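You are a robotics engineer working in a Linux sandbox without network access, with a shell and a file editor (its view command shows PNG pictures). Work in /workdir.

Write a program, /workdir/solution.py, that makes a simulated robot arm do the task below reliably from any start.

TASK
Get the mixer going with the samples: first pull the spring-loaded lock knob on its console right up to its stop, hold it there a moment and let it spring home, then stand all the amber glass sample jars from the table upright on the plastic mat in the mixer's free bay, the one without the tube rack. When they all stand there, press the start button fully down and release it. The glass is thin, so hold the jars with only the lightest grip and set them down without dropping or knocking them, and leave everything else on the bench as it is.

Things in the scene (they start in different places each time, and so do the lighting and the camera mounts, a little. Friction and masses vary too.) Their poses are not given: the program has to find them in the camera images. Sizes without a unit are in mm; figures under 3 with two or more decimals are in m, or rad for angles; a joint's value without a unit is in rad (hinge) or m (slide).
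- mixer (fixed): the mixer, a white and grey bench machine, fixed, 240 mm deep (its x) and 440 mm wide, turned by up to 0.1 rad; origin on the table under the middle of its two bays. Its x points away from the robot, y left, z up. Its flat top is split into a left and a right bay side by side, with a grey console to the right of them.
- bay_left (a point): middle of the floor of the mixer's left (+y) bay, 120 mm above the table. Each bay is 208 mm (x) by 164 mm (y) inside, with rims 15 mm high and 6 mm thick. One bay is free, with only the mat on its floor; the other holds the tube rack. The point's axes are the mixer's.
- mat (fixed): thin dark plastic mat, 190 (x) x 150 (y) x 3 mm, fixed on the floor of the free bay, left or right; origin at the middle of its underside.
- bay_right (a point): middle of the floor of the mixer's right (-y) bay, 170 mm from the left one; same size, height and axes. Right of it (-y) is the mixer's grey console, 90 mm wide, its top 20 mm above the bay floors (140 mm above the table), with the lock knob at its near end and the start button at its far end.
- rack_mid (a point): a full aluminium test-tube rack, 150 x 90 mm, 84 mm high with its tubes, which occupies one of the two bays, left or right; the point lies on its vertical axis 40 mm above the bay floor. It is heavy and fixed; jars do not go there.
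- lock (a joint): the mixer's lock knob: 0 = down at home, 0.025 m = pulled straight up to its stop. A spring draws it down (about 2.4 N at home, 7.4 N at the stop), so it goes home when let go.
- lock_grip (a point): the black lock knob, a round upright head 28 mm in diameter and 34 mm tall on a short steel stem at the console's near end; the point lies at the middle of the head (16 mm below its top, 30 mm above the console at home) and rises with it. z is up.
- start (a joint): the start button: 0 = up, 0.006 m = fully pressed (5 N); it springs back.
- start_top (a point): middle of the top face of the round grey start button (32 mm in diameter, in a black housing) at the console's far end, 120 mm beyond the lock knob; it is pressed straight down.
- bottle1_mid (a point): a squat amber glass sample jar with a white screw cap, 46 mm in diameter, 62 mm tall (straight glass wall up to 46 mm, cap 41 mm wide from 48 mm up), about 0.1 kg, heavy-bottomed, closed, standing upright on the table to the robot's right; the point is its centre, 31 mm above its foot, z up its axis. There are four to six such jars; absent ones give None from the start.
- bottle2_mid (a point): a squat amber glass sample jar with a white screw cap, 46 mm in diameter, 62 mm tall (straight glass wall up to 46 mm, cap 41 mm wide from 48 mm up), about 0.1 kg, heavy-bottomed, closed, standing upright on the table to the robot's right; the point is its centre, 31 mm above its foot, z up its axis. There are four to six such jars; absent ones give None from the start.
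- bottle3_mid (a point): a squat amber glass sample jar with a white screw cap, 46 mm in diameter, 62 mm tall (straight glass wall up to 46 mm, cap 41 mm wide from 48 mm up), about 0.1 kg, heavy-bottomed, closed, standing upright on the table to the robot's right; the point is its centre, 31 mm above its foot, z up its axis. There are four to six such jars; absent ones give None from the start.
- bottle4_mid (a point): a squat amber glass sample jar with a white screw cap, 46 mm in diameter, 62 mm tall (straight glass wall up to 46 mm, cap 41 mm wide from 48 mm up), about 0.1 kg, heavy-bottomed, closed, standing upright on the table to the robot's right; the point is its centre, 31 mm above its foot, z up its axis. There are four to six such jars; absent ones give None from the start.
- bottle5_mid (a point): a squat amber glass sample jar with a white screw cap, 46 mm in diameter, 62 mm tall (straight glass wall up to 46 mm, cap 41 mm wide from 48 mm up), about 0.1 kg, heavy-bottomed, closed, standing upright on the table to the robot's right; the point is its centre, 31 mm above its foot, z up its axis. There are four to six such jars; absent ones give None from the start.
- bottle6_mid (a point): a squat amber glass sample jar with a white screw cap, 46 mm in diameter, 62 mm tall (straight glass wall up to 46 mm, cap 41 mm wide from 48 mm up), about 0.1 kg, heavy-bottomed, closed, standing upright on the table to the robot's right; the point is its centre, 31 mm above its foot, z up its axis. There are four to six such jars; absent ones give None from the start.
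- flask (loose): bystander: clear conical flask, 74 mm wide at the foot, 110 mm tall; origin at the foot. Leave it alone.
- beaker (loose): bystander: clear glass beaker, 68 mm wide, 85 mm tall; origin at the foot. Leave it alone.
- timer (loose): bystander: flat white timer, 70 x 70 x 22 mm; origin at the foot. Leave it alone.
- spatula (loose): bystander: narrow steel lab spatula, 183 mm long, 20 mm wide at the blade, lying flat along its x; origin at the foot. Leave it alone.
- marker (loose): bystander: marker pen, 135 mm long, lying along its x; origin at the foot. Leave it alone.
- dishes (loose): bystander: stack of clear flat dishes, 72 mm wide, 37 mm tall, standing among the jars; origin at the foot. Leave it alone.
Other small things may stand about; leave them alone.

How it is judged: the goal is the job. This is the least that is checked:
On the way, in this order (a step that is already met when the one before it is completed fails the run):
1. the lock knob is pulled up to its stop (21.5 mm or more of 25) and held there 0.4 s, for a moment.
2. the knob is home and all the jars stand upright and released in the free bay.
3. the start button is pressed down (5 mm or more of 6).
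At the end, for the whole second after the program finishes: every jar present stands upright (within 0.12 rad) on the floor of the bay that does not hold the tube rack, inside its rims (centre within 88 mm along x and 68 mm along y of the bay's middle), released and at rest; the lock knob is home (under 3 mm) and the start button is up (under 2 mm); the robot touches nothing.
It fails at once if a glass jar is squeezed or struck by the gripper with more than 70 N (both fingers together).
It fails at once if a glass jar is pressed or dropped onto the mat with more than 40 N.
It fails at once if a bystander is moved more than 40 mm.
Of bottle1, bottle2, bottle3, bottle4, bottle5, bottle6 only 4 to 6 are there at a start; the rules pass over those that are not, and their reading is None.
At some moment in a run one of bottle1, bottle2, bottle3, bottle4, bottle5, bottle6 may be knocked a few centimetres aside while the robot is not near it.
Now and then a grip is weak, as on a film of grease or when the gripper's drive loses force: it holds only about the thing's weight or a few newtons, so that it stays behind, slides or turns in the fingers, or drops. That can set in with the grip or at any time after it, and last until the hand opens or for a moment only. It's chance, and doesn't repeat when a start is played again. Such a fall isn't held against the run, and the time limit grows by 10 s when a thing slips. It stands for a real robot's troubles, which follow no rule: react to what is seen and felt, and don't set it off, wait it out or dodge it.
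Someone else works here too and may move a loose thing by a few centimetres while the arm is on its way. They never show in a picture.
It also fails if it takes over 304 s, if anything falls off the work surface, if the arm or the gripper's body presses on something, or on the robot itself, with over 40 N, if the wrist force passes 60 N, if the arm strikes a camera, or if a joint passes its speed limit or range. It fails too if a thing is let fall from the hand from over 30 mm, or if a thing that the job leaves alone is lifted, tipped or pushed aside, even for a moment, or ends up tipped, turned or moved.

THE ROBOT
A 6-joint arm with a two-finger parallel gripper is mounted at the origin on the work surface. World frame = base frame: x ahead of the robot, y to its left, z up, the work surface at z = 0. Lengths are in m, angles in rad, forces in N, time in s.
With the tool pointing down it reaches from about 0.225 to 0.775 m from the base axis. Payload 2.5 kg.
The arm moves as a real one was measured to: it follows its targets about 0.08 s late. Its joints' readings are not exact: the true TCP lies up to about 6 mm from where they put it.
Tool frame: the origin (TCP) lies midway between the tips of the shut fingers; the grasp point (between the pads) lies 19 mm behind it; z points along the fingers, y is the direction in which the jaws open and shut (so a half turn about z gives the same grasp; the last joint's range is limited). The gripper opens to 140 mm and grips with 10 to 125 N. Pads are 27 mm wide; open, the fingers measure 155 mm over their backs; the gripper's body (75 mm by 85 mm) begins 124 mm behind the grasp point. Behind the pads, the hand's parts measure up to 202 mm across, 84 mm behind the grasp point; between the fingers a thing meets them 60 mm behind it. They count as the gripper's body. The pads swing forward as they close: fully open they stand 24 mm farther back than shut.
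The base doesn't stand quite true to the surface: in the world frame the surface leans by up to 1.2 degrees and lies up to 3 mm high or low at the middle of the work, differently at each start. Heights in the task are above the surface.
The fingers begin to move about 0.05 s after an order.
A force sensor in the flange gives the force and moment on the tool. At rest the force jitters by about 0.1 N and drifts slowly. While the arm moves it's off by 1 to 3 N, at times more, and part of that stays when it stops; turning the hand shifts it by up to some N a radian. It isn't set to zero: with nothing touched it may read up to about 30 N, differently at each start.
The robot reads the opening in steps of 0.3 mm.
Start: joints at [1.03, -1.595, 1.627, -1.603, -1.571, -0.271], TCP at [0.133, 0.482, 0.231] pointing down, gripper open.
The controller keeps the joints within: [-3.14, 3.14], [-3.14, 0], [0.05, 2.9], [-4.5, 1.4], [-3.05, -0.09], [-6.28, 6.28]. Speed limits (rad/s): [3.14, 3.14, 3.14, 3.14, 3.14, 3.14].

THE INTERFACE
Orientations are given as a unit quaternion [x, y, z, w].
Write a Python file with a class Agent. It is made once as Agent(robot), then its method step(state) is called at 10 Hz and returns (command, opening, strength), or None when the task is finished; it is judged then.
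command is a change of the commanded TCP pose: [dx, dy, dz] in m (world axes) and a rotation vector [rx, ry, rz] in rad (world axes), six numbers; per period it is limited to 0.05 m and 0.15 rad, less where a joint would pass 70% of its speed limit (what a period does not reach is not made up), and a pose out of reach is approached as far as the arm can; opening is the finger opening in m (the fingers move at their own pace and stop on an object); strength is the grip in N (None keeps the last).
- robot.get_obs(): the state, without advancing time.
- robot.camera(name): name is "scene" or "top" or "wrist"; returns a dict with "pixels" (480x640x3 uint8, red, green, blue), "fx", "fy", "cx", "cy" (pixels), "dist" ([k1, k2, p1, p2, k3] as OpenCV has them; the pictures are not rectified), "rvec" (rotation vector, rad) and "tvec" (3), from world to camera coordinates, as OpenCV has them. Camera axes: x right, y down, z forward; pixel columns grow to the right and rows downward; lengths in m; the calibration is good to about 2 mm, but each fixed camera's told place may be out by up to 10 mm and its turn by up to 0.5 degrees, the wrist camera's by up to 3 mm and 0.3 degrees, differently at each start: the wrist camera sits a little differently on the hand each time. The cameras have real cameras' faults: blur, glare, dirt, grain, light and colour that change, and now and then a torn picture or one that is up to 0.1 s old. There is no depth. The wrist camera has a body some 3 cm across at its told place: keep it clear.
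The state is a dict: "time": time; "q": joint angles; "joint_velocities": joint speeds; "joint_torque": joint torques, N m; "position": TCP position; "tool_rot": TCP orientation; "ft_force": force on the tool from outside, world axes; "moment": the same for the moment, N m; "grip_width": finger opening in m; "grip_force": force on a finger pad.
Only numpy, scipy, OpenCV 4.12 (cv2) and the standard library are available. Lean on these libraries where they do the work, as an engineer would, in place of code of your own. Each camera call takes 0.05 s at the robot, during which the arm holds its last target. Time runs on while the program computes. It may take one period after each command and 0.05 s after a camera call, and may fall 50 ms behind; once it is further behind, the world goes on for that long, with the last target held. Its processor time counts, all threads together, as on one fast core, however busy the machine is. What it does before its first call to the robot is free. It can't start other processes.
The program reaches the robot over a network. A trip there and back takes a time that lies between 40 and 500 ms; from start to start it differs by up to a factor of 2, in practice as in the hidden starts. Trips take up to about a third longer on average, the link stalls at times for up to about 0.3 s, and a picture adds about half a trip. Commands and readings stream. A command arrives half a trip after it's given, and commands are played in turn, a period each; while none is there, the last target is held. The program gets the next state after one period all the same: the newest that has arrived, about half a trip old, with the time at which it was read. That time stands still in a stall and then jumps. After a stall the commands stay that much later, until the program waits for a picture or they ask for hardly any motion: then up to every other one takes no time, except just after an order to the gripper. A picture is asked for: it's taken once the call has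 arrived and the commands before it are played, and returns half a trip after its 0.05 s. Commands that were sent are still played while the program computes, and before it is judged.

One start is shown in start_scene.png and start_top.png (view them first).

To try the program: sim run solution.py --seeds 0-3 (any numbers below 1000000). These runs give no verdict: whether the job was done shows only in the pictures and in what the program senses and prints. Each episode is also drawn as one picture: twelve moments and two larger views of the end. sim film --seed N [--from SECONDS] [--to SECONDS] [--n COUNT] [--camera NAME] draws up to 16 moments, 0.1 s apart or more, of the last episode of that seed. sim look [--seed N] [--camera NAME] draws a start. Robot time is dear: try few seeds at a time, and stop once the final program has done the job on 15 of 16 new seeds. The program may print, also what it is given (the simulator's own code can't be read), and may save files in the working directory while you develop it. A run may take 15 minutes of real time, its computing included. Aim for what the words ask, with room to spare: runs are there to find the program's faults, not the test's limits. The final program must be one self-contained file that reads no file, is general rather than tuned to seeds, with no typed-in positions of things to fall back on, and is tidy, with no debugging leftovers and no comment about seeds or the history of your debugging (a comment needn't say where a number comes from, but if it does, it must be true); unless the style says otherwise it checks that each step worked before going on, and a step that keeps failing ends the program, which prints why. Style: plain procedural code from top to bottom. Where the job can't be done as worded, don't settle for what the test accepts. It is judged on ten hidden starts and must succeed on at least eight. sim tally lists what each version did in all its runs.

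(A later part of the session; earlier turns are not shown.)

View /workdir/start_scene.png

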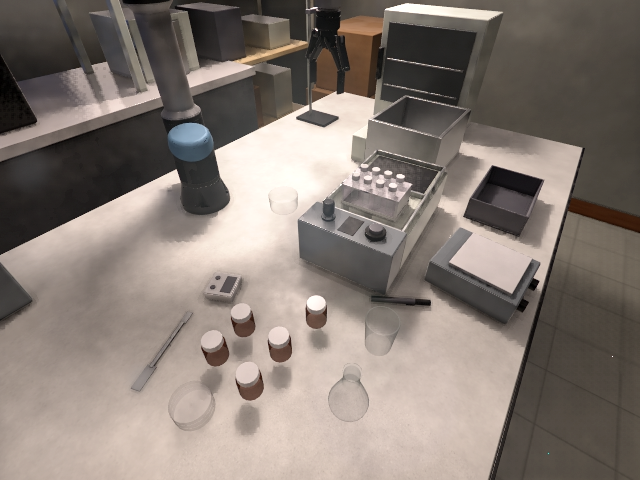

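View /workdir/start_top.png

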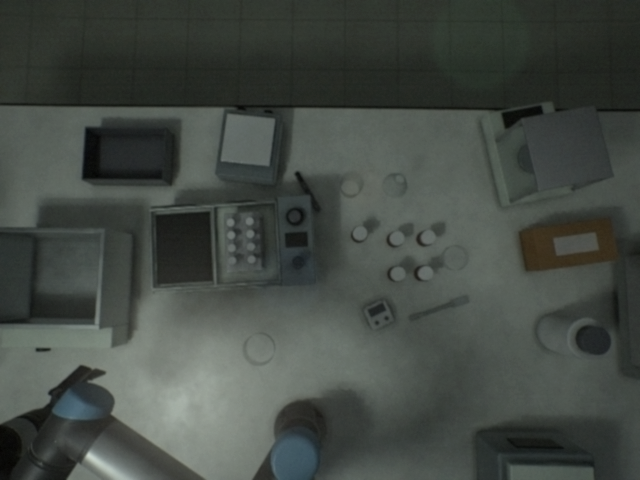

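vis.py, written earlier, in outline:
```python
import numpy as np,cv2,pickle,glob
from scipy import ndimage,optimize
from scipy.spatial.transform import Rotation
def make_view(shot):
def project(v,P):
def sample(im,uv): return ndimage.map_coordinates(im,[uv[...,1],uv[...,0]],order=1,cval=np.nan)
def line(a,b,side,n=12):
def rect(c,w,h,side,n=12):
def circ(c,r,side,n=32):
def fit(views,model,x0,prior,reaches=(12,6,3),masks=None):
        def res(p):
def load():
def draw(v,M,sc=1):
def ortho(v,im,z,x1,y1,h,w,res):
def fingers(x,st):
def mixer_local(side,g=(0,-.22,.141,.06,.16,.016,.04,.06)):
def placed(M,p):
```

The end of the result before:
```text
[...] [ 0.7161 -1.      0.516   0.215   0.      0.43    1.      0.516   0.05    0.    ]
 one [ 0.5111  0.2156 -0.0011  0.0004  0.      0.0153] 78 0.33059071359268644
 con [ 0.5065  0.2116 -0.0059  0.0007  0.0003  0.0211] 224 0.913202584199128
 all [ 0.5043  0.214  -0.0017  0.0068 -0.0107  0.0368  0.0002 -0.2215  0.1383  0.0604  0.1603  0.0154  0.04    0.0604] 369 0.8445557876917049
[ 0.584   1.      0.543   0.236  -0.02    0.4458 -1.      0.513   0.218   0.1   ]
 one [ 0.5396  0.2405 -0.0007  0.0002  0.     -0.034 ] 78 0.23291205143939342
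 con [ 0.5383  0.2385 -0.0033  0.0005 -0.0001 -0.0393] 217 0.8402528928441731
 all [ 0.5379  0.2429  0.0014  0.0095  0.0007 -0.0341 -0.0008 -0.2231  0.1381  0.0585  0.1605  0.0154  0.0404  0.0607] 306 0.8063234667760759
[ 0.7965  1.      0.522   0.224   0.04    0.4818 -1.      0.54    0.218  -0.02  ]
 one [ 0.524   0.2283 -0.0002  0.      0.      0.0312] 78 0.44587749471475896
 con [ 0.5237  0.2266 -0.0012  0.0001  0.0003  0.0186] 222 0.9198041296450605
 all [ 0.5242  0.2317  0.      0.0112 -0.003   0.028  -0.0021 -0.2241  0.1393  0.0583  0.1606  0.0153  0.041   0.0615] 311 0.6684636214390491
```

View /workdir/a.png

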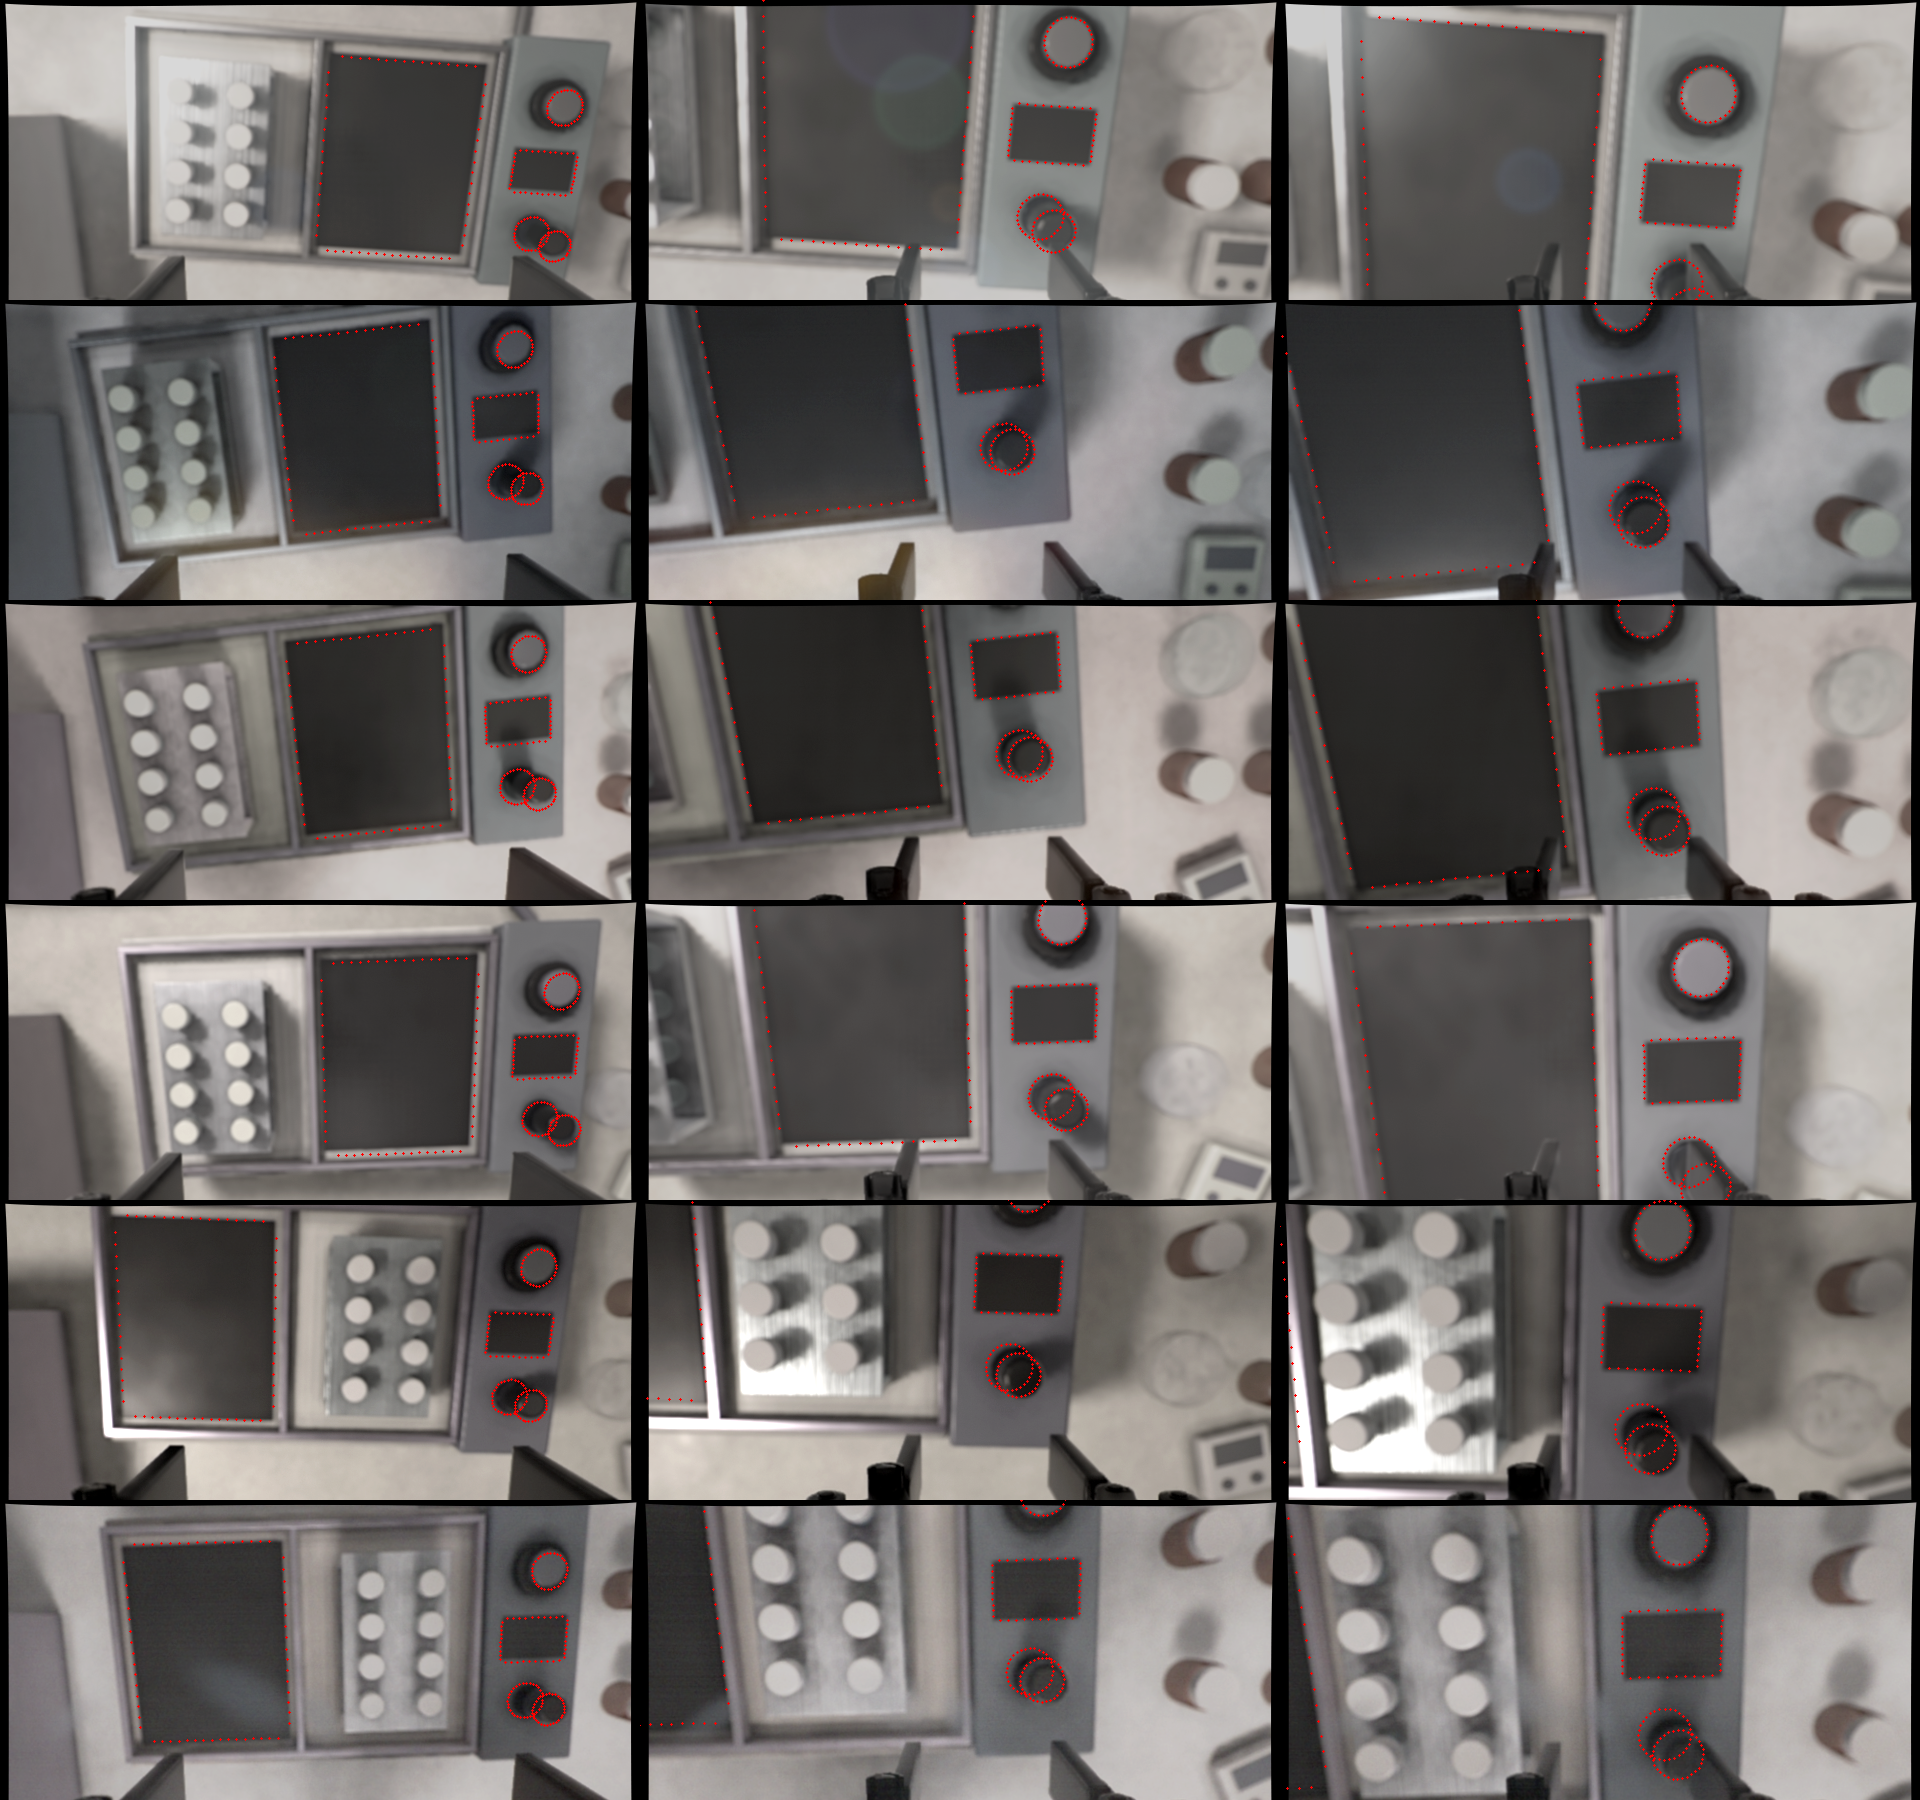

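```bash
cd /workdir; cat > an4.py <<'E'
from vis import *
D=load();S=[]
def ml(side,g):
    return np.vstack([rect([0,side*.085,.123],.19+g[11],.15+g[11],1,16),rect(g[:3],g[3],g[4],1,10),circ(g[5:8],g[8],-1),line([-g[9],-.18,.14],[-g[9],-.26,.14],1),line([-.11,g[10],.14],[.11,g[10],.14],1)])
g=np.array([0,-.222,.14,.04,.06,.06,-.222,.16,.0155,.12,-.267,0])
mk=lambda v,uv:uv[:,1]<235
for V in D:
    cw=coarse(V[2])
    v=V[2];off,r,T=fit([v],lambda x:fingers(x,v['st']),np.zeros(3),np.full(3,.002))
    for v in V[2:]: 
        if v['K'][0,0]==485: v['eye']=v['eye']-Rotation.from_quat(v['st']['tool_rot']).apply(off)
    _,side,x,y,yaw=cw[0];W=[V[i] for i in(2,3,5,6)]
    p,r,T=fit(W[:2],lambda p:placed(ml(side,g)[64:],p),[x,y,0,0,0,yaw],[.03,.03,.01,.002,.002,.03],(12,6,3),mk)
    S.append([W,side,p])
for it in range(4):
    TT=[]
    for s in S:
        W,side,p=s;p=p.copy();p[3:5]=0
        s[2],r,T=fit(W,lambda p:placed(ml(side,g),p),p,[.03,.03,.02,.01,.01,.03],(5,3),mk);TT.append(T)
        if it==3: print(s[2],len(r),np.median(abs(r)),[round(float(np.median(abs(((project(v,placed(ml(side,g),s[2])[ok,:3])-e[ok])*n[ok]).sum(1)))),2) for v,ok,e,n in T])
    def res(z):
        o=[]
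        for i,(s,T) in enumerate(zip(S,TT)):
            p=z[12+6*i:18+6*i];M=placed(ml(s[1],z[:12]),p)
            o+=[((project(v,M[ok,:3])-e[ok])*n[ok]).sum(1) for v,ok,e,n in T]+[p[3:5]/.02]
        return np.concatenate(o)
    z=optimize.least_squares(res,np.r_[g,np.concatenate([s[2] for s in S])],loss='cauchy',f_scale=.7,x_scale=.01).x
    g=z[:12];print(g)
    for i,s in enumerate(S): s[2]=z[12+6*i:18+6*i]
ims=[]
for W,side,p in S:
    M=placed(np.vstack([ml(side,g),circ([g[5]-.12,g[6],.186],.014,1),circ([g[5]-.12,g[6],.14],.017,1)]),p)
    ims.append(np.hstack([draw(v,M)[:300] for v in W[:3]]))
cv2.imwrite('a.png',np.vstack(ims))
E
python3 an4.py
```

View /workdir/a.png

```text
[ 0.0007 -0.222   0.1413  0.0408  0.0616  0.0607 -0.2202  0.167   0.0154  0.1203 -0.2678  0.0006]
[ 0.0008 -0.2219  0.1421  0.0406  0.0617  0.0614 -0.22    0.1661  0.0155  0.1205 -0.268   0.0007]
[ 0.001  -0.2218  0.142   0.0405  0.0618  0.0619 -0.2198  0.1655  0.0156  0.1204 -0.268   0.0007]
[ 0.5138  0.2186  0.0024  0.0255 -0.0076 -0.068 ] 376 0.5853889255654202 [2.0, 0.55, 0.6, 0.31]
[ 0.5246  0.2531 -0.003   0.0217  0.0002  0.1043] 401 0.6717423881828348 [1.31, 0.63, 0.56, 1.54]
[ 0.5184  0.2433 -0.0004  0.0244 -0.0015  0.1034] 394 0.705964018214091 [1.5, 0.51, 0.42, 1.61]
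[ 0.5042  0.2162 -0.0026  0.0214 -0.0077  0.0319] 378 0.6952735049831015 [2.23, 0.29, 0.56, 1.23]
[ 0.538   0.2449  0.0024  0.0305 -0.0061 -0.04  ] 326 0.6759594568535462 [1.12, 0.65, 0.77, 0.91]
[ 0.5225  0.2322  0.0027  0.027  -0.0064  0.0218] 330 0.7705741012595257 [1.53, 0.45, 0.8, 1.44]
[ 0.0009 -0.2218  0.1423  0.0404  0.0618  0.0621 -0.2197  0.1655  0.0156  0.1206 -0.268   0.0006]
```

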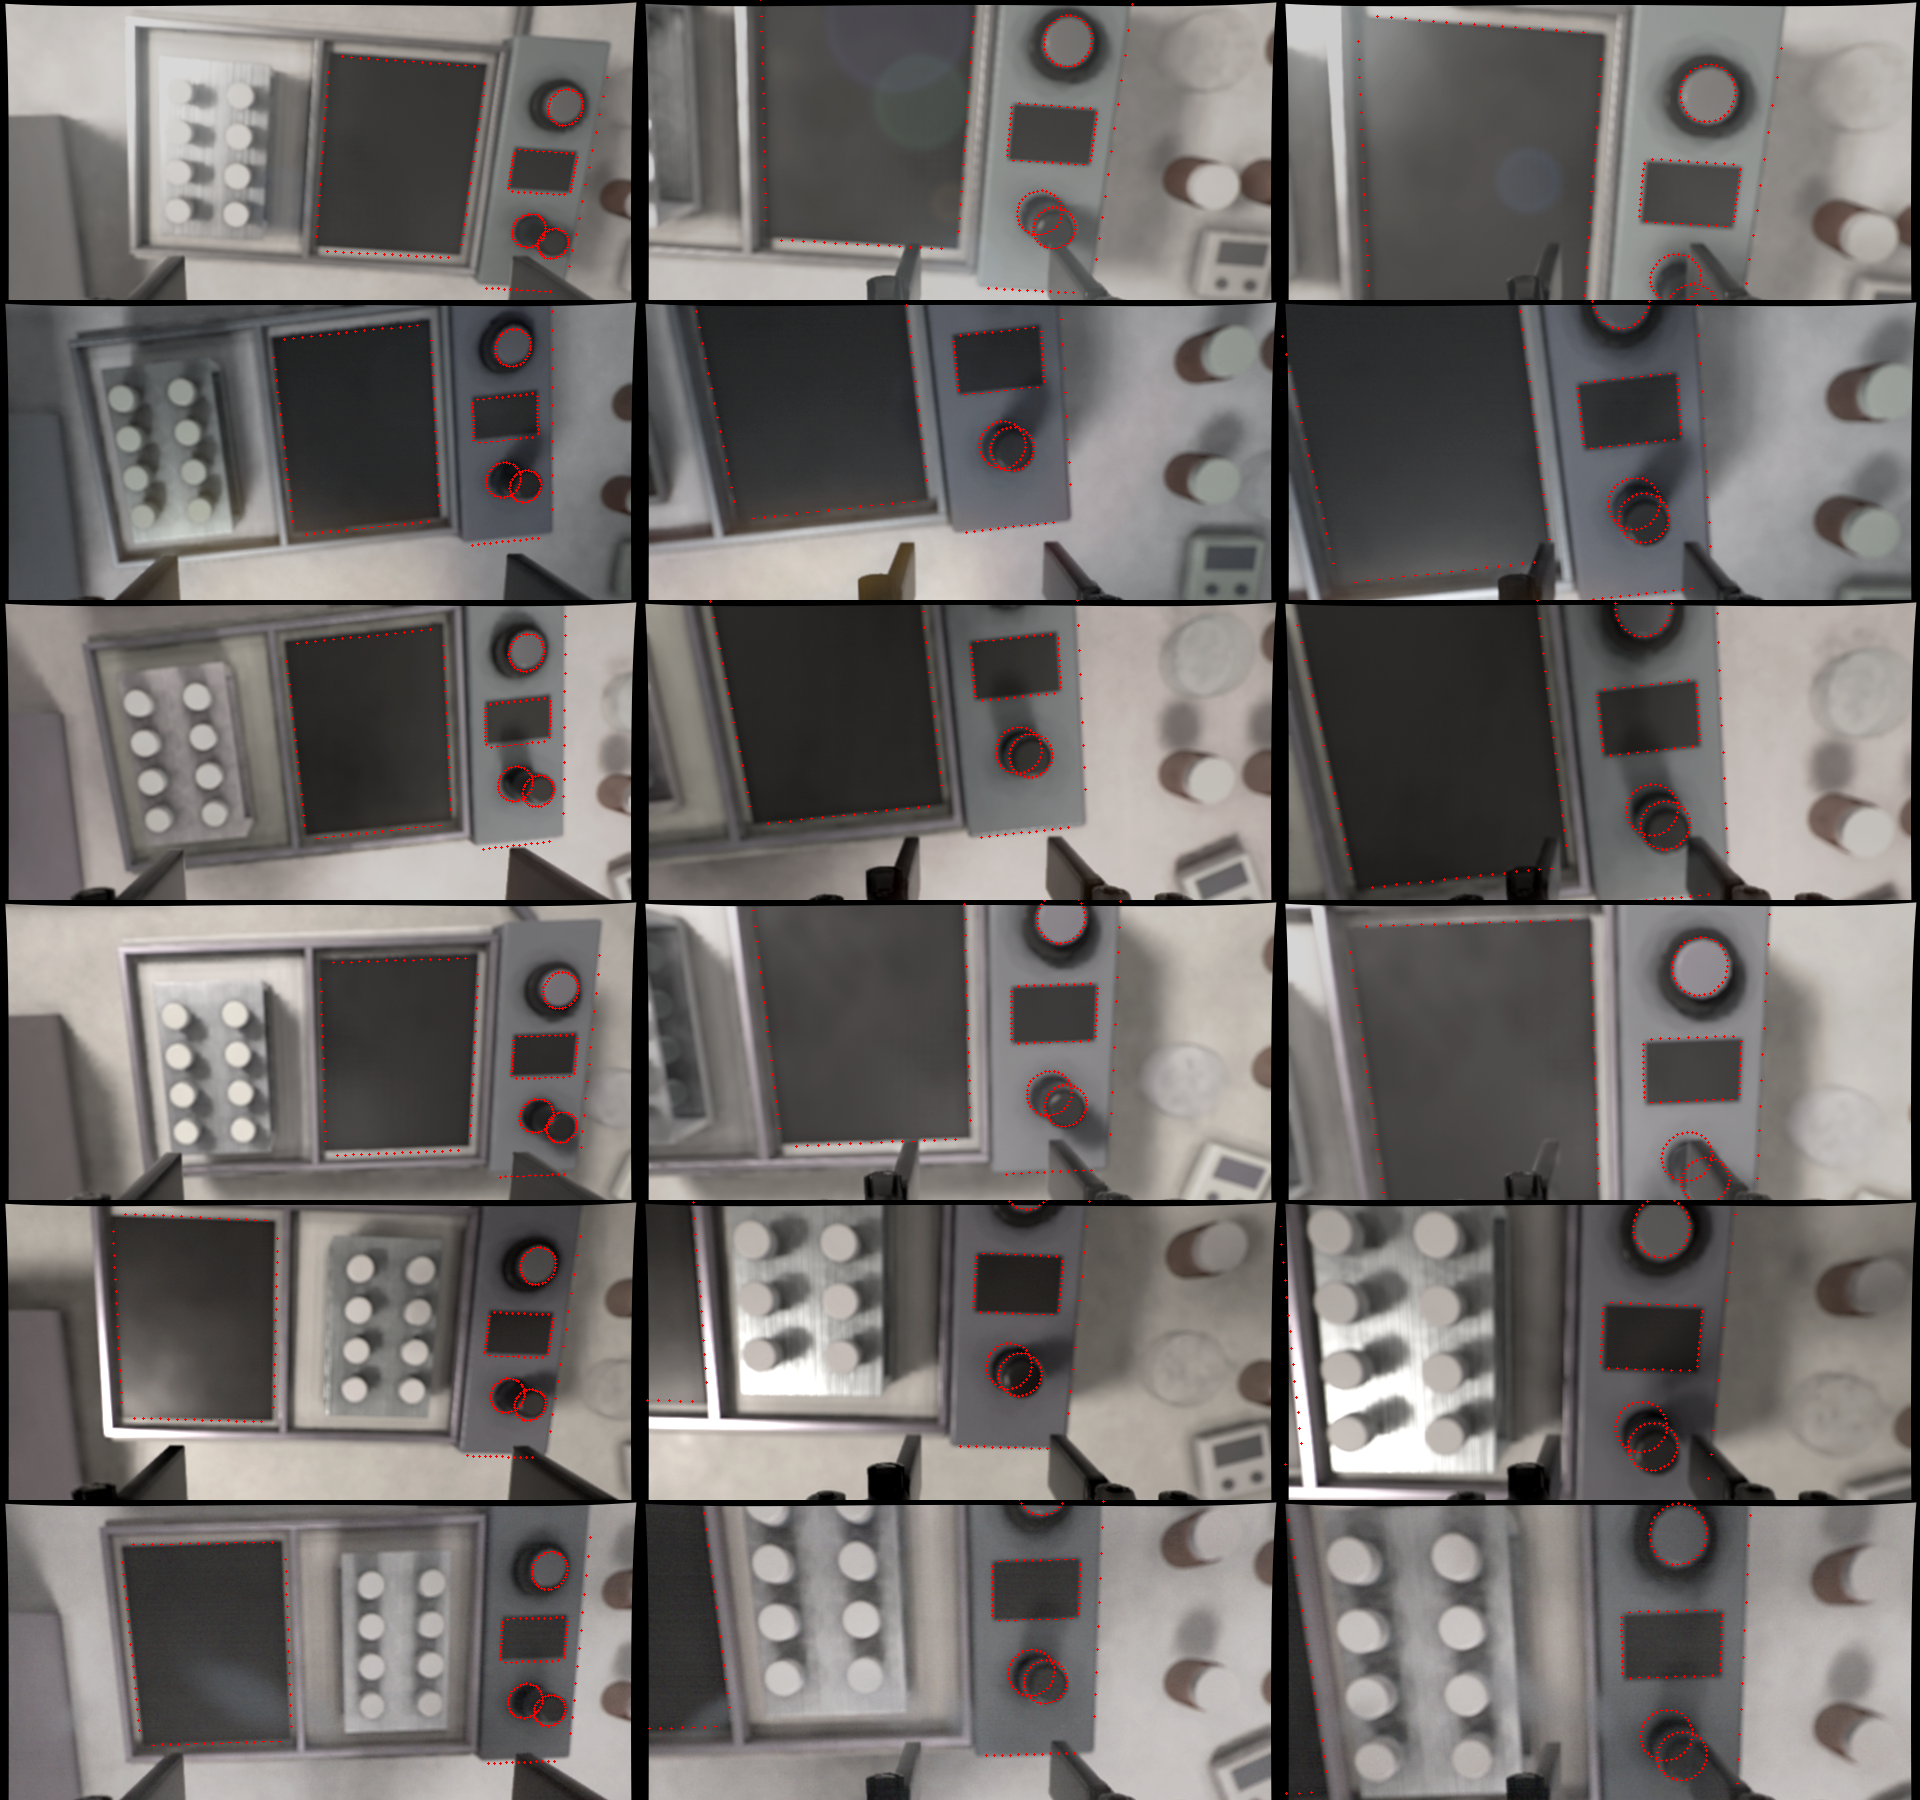

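```bash
cd /workdir; cat > an5.py <<'E'
exec(open('an4.py').read().split('for it in range(4)')[0])
def cam(v,c,w,t):
    v=dict(v);K=v['K'].copy();K[0,0]*=1+c[0];K[1,1]*=1+c[1];v['K']=K
    v['R']=Rotation.from_rotvec(w).as_matrix()@v['R'];return v
c=np.zeros(2);ws=np.zeros((6,3))
for it in range(4):
    TT=[]
    for s,w in zip(S,ws):
        W,side,p=s;p=p.copy();p[3:5]=0
        s[2],r,T=fit([cam(v,c,w,0) for v in W],lambda p:placed(ml(side,g),p),p,[.03,.03,.02,.01,.01,.03],(5,3),mk);TT.append([(v0,)+t[1:] for v0,t in zip(W,T)])
        if it==3: print(s[2],w,len(r),np.median(abs(r)),[round(float(np.median(abs(((project(v,placed(ml(side,g),s[2])[ok,:3])-e[ok])*n[ok]).sum(1)))),2) for v,ok,e,n in T])
    def res(z):
        o=[]
        for i,(s,T) in enumerate(zip(S,TT)):
            p=z[14+9*i:23+9*i];M=placed(ml(s[1],z[:12]),p)
            o+=[((project(cam(v,z[12:14],p[6:],0),M[ok,:3])-e[ok])*n[ok]).sum(1) for v,ok,e,n in T]+[p[3:5]/.02]
        return np.concatenate(o)
    z=optimize.least_squares(res,np.r_[g,c,np.concatenate([np.r_[s[2],w] for s,w in zip(S,ws)])],loss='cauchy',f_scale=.7,x_scale=.01).x
    g=z[:12];c=z[12:14];print(g,c)
    for i,s in enumerate(S): s[2]=z[14+9*i:20+9*i];ws[i]=z[20+9*i:23+9*i]
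for V in D[:2]:
  for v in V[2:]:
    T=Rotation.from_quat(v['st']['tool_rot']).as_matrix();print(T.T@(v['eye']-v['st']['position']),Rotation.from_matrix(v['R']@T).as_rotvec())
E
python3 an5.py
```

```text
[ 0.0003 -0.2205  0.1421  0.0398  0.0602  0.0603 -0.2202  0.1618  0.0154  0.1193 -0.2654  0.    ] [-0.0001  0.0019]
[ 0.0003 -0.2207  0.1423  0.0397  0.0602  0.0602 -0.2204  0.162   0.0154  0.1191 -0.2655  0.0003] [-0.0058 -0.0004]
[ 0.0003 -0.2207  0.1423  0.0397  0.0603  0.0601 -0.2204  0.1622  0.0154  0.1191 -0.2656  0.0003] [-0.0061 -0.0002]
[ 0.5086  0.2126  0.0029  0.0065  0.0036 -0.0732] [ 0.0146 -0.0056 -0.0097] 363 0.0741848404176472 [0.02, 0.47, 0.42, 0.07]
[ 0.5239  0.2451 -0.001  -0.0058  0.0056  0.0917] [ 0.0085 -0.0077 -0.0174] 407 0.037795806073513044 [0.03, 0.02, 0.03, 0.49]
[ 0.5176  0.2364  0.0016 -0.0016  0.0024  0.0886] [ 0.0092 -0.0058 -0.0186] 409 0.056099769859679724 [0.02, 0.44, 0.04, 0.51]
[ 0.5017  0.2091 -0.0003  0.0018 -0.0038  0.0236] [ 0.0106 -0.0092 -0.0157] 378 0.43026434491572474 [0.47, 0.37, 0.47, 0.49]
[ 0.5335  0.2379  0.0043  0.0103 -0.0031 -0.0388] [ 0.0113 -0.0074 -0.0126] 330 0.37032460148930146 [0.09, 0.16, 0.46, 0.47]
[0.5187 0.2247 0.005  0.0042 0.0038 0.0173] [ 0.0096 -0.0085 -0.0175] 336 0.4361013086865266 [0.45, 0.52, 0.45, 0.52]
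[ 0.0003 -0.2207  0.1423  0.0396  0.0602  0.0601 -0.2204  0.1621  0.0154  0.1191 -0.2656  0.0003] [-0.0064 -0.0007]
[ 0.0721 -0.0159 -0.2232] [ 0.165   0.1662 -1.5631]
[ 0.0721 -0.0159 -0.2232] [ 0.1649  0.1663 -1.5631]
[ 0.3869  0.5851 -0.3352] [-0.8207  0.2481  0.5294]
[ 0.0721 -0.016  -0.2233] [ 0.1649  0.1662 -1.5631]
[ 0.0721 -0.0159 -0.2233] [ 0.1649  0.1662 -1.5631]
[ 0.0721 -0.016  -0.2233] [ 0.1649  0.1662 -1.5631]
[ 0.0721 -0.016  -0.2232] [ 0.1649  0.1662 -1.5631]
[ 0.0721 -0.0159 -0.2233] [ 0.1649  0.1662 -1.5631]
[ 0.2951 -0.3969 -0.5052] [-0.4819  0.8994  1.9836]
[ 0.0712 -0.0132 -0.2227] [ 0.1649  0.1663 -1.5631]
[ 0.0711 -0.0132 -0.2227] [ 0.1649  0.1662 -1.5631]
[ 0.3863  0.6093 -0.3152] [-0.8769  0.2505  0.4994]
[ 0.0711 -0.0132 -0.2227] [ 0.165   0.1662 -1.5631]
[ 0.0712 -0.0133 -0.2227] [ 0.165   0.1663 -1.5631]
[ 0.0711 -0.0132 -0.2228] [ 0.1649  0.1663 -1.5631]
[ 0.0712 -0.0132 -0.2227] [ 0.1649  0.1662 -1.5631]
[ 0.0712 -0.0132 -0.2228] [ 0.1649  0.1662 -1.5631]
[ 0.3193 -0.3963 -0.4852] [-0.5244  0.9438  1.9389]
```

```bash
cd /workdir; cat > an6.py <<'E'
from vis import *
D=load()
def amber(rgb):
    b=cv2.GaussianBlur(rgb,(0,0),1)
    small=cv2.resize(b,(80,60),interpolation=cv2.INTER_AREA)
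    bg=np.dstack([ndimage.percentile_filter(small[...,i],70,size=15) for i in range(3)])
    bg=cv2.resize(cv2.GaussianBlur(bg,(0,0),2),(640,480))+10
    n=b/bg
    return n[...,0]-(n[...,1]+n[...,2])/2
rows=[]
for V in D:
    rows.append(np.hstack([np.clip(amber(V[i]['rgb'])*700+60,0,255).astype('u1') for i in(0,1,7,9)]))
cv2.imwrite('a.png',np.vstack(rows))
E
python3 an6.py
```

View /workdir/a.png

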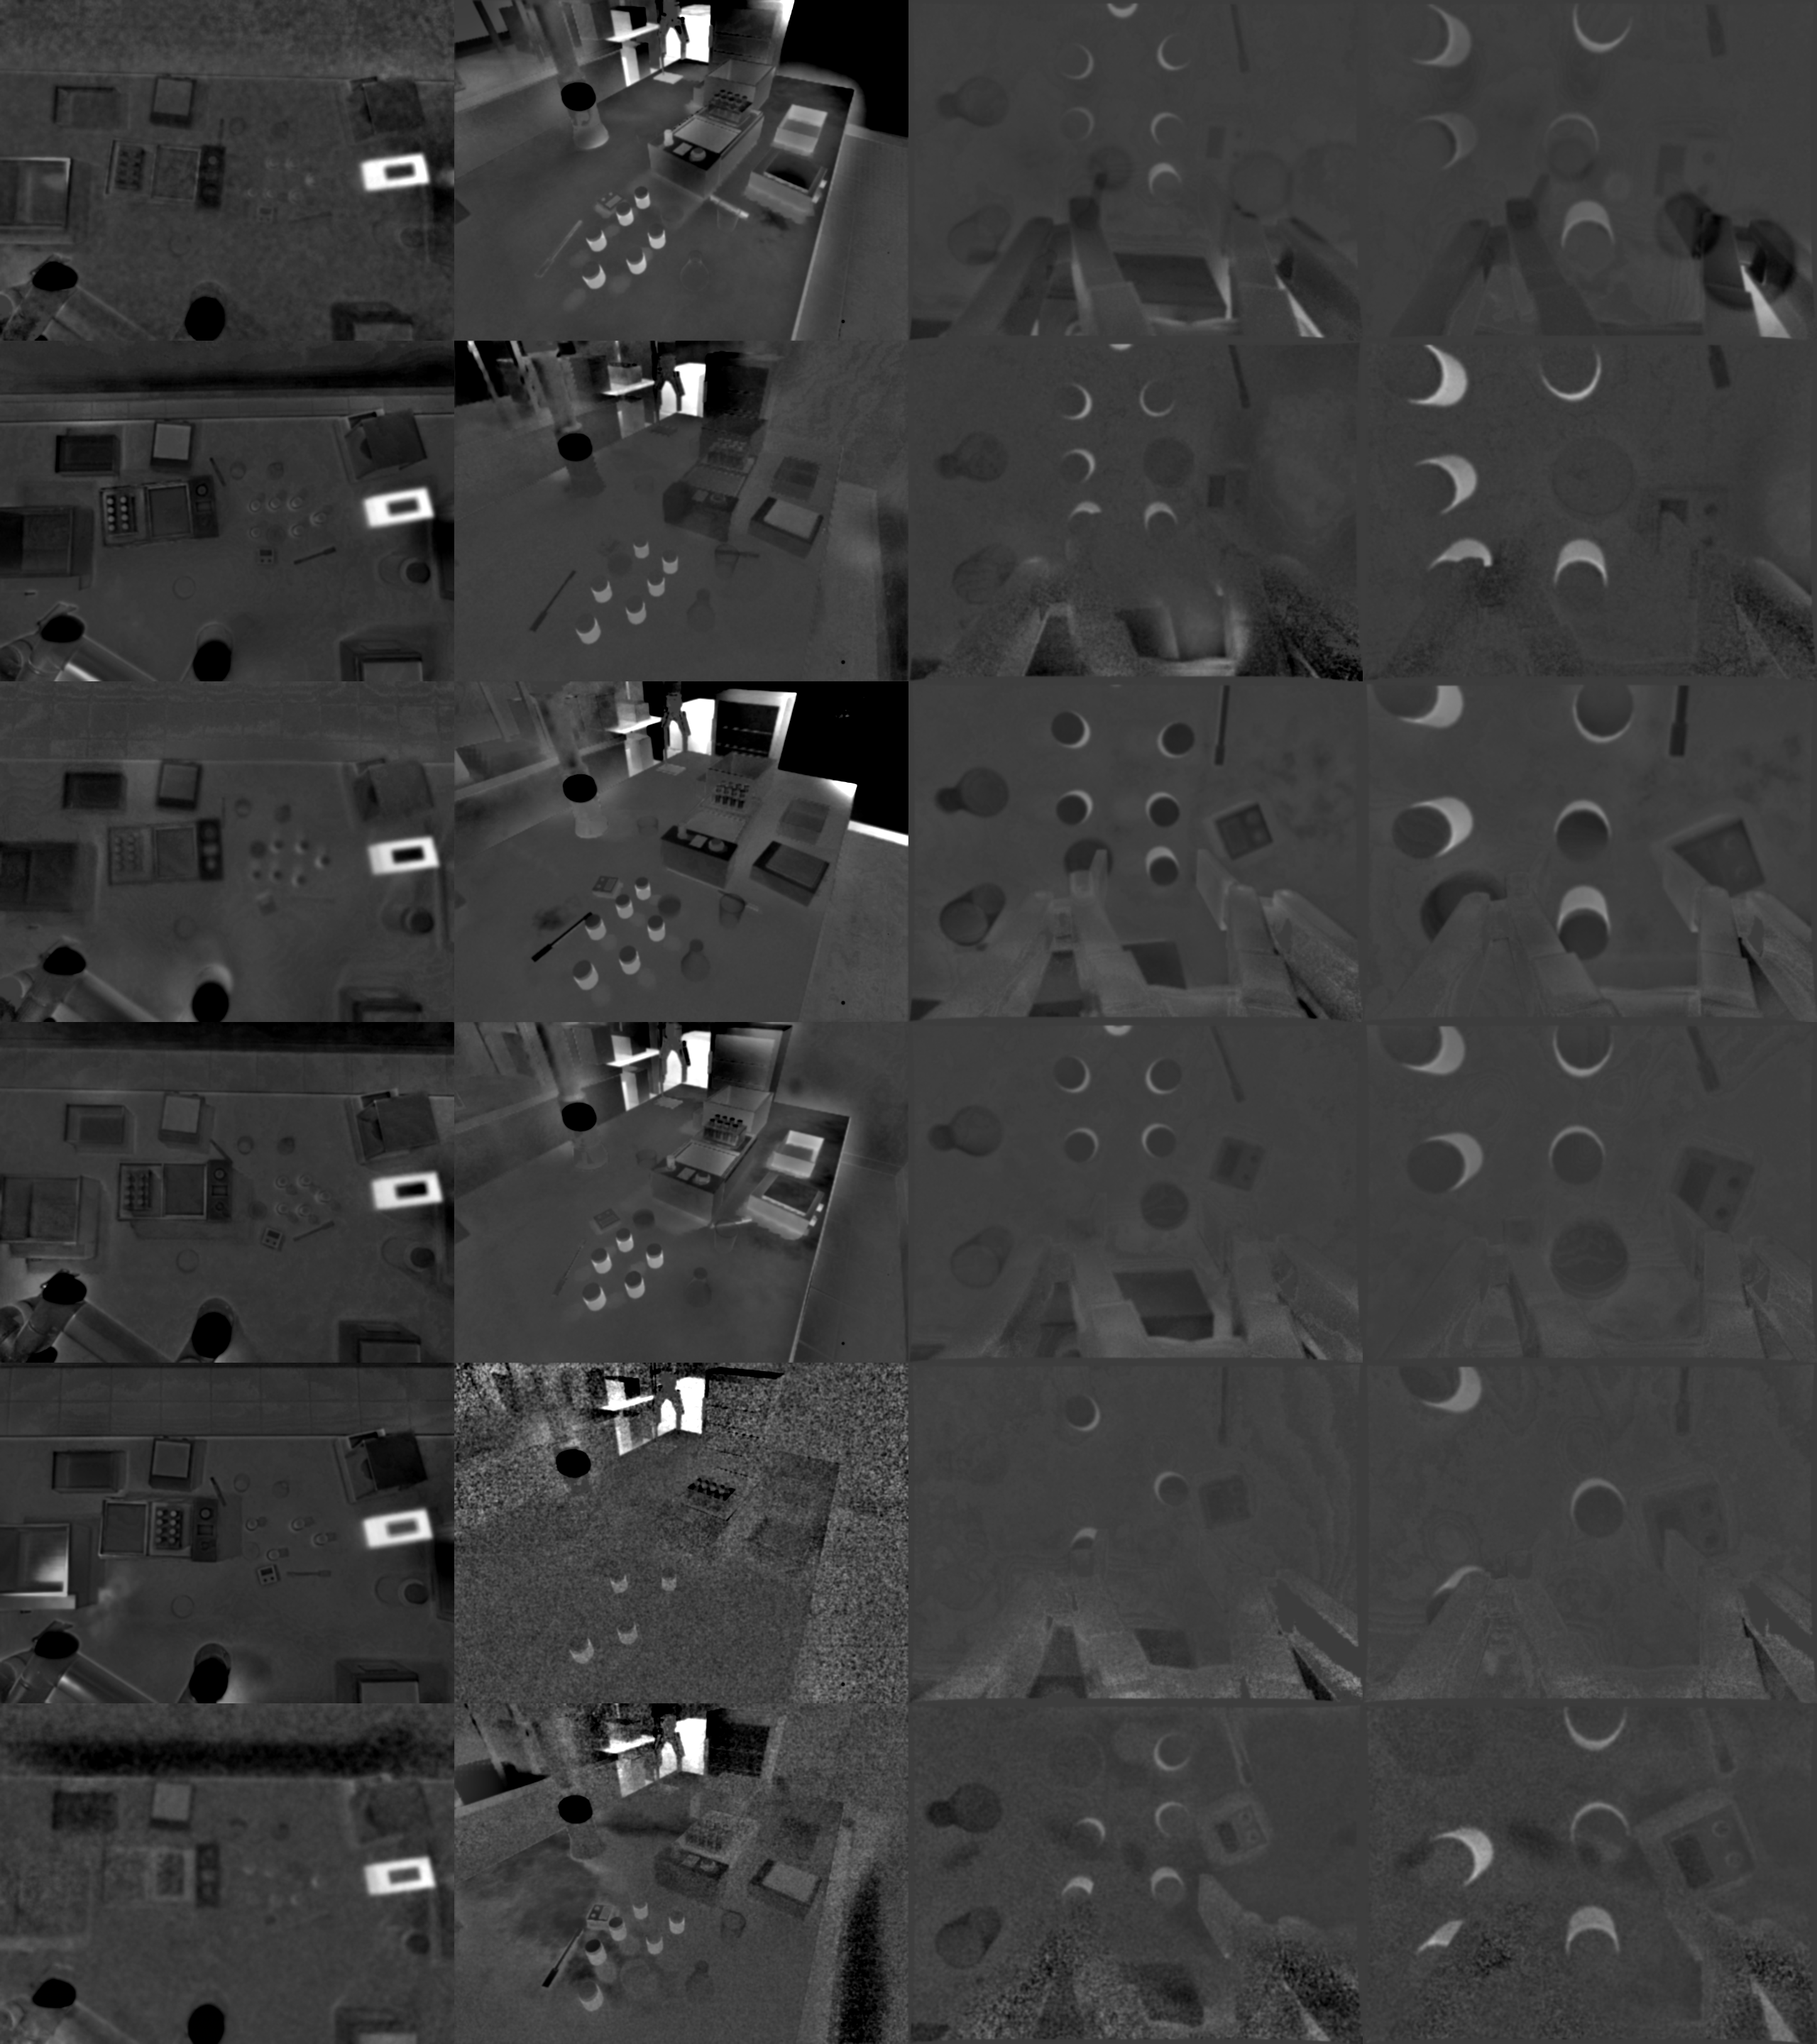

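```bash
cd /workdir; cat > an7.py <<'E'
from vis import *
import time
D=load();rows=[]
def rings(v,z,r):
    res=.0015
    o=np.log(ortho(v,v['rgb'],z,.8,0,400,400,res)+8)
    f=0
    for ch,eps in((o.mean(2),.003),(o[...,0]-o[...,2],.0012)):
        ch=cv2.GaussianBlur(ch,(0,0),1)
        g=(cv2.Sobel(ch,-1,1,0)+1j*cv2.Sobel(ch,-1,0,1))/8
        f=f+g*g/(abs(g)**2+eps**2)/2
    d=np.arange(-30,31)*res;d=d+1j*d[:,None];w=np.exp(-((abs(d)-r)/.002)**2/2);k=w*np.exp(2j*np.angle(d))/w.sum()
    return cv2.filter2D(f.real.astype('f4'),-1,k.real)+cv2.filter2D(f.imag.astype('f4'),-1,k.imag),o
for V in D:
    row=[]
    for i in(0,1,7):
        s,o=rings(V[i],.037,.036);im=np.clip(np.exp(o)*200/np.percentile(np.exp(o),90),0,255).astype('u1')[...,::-1].copy()
        t=s.copy();vals=[]
        for k in range(5):
            _,m,_,p=cv2.minMaxLoc(t);cv2.circle(t,p,20,0,-1);cv2.putText(im,'%.2f'%m,(p[0]-18,p[1]+5),0,.5,(0,0,255))
        row+=[im,cv2.cvtColor(np.clip(s*400,0,255).astype('u1'),8)]
    rows.append(np.hstack(row))
cv2.imwrite('a.png',np.vstack(rows))
E
python3 an7.py
```

View /workdir/a.png

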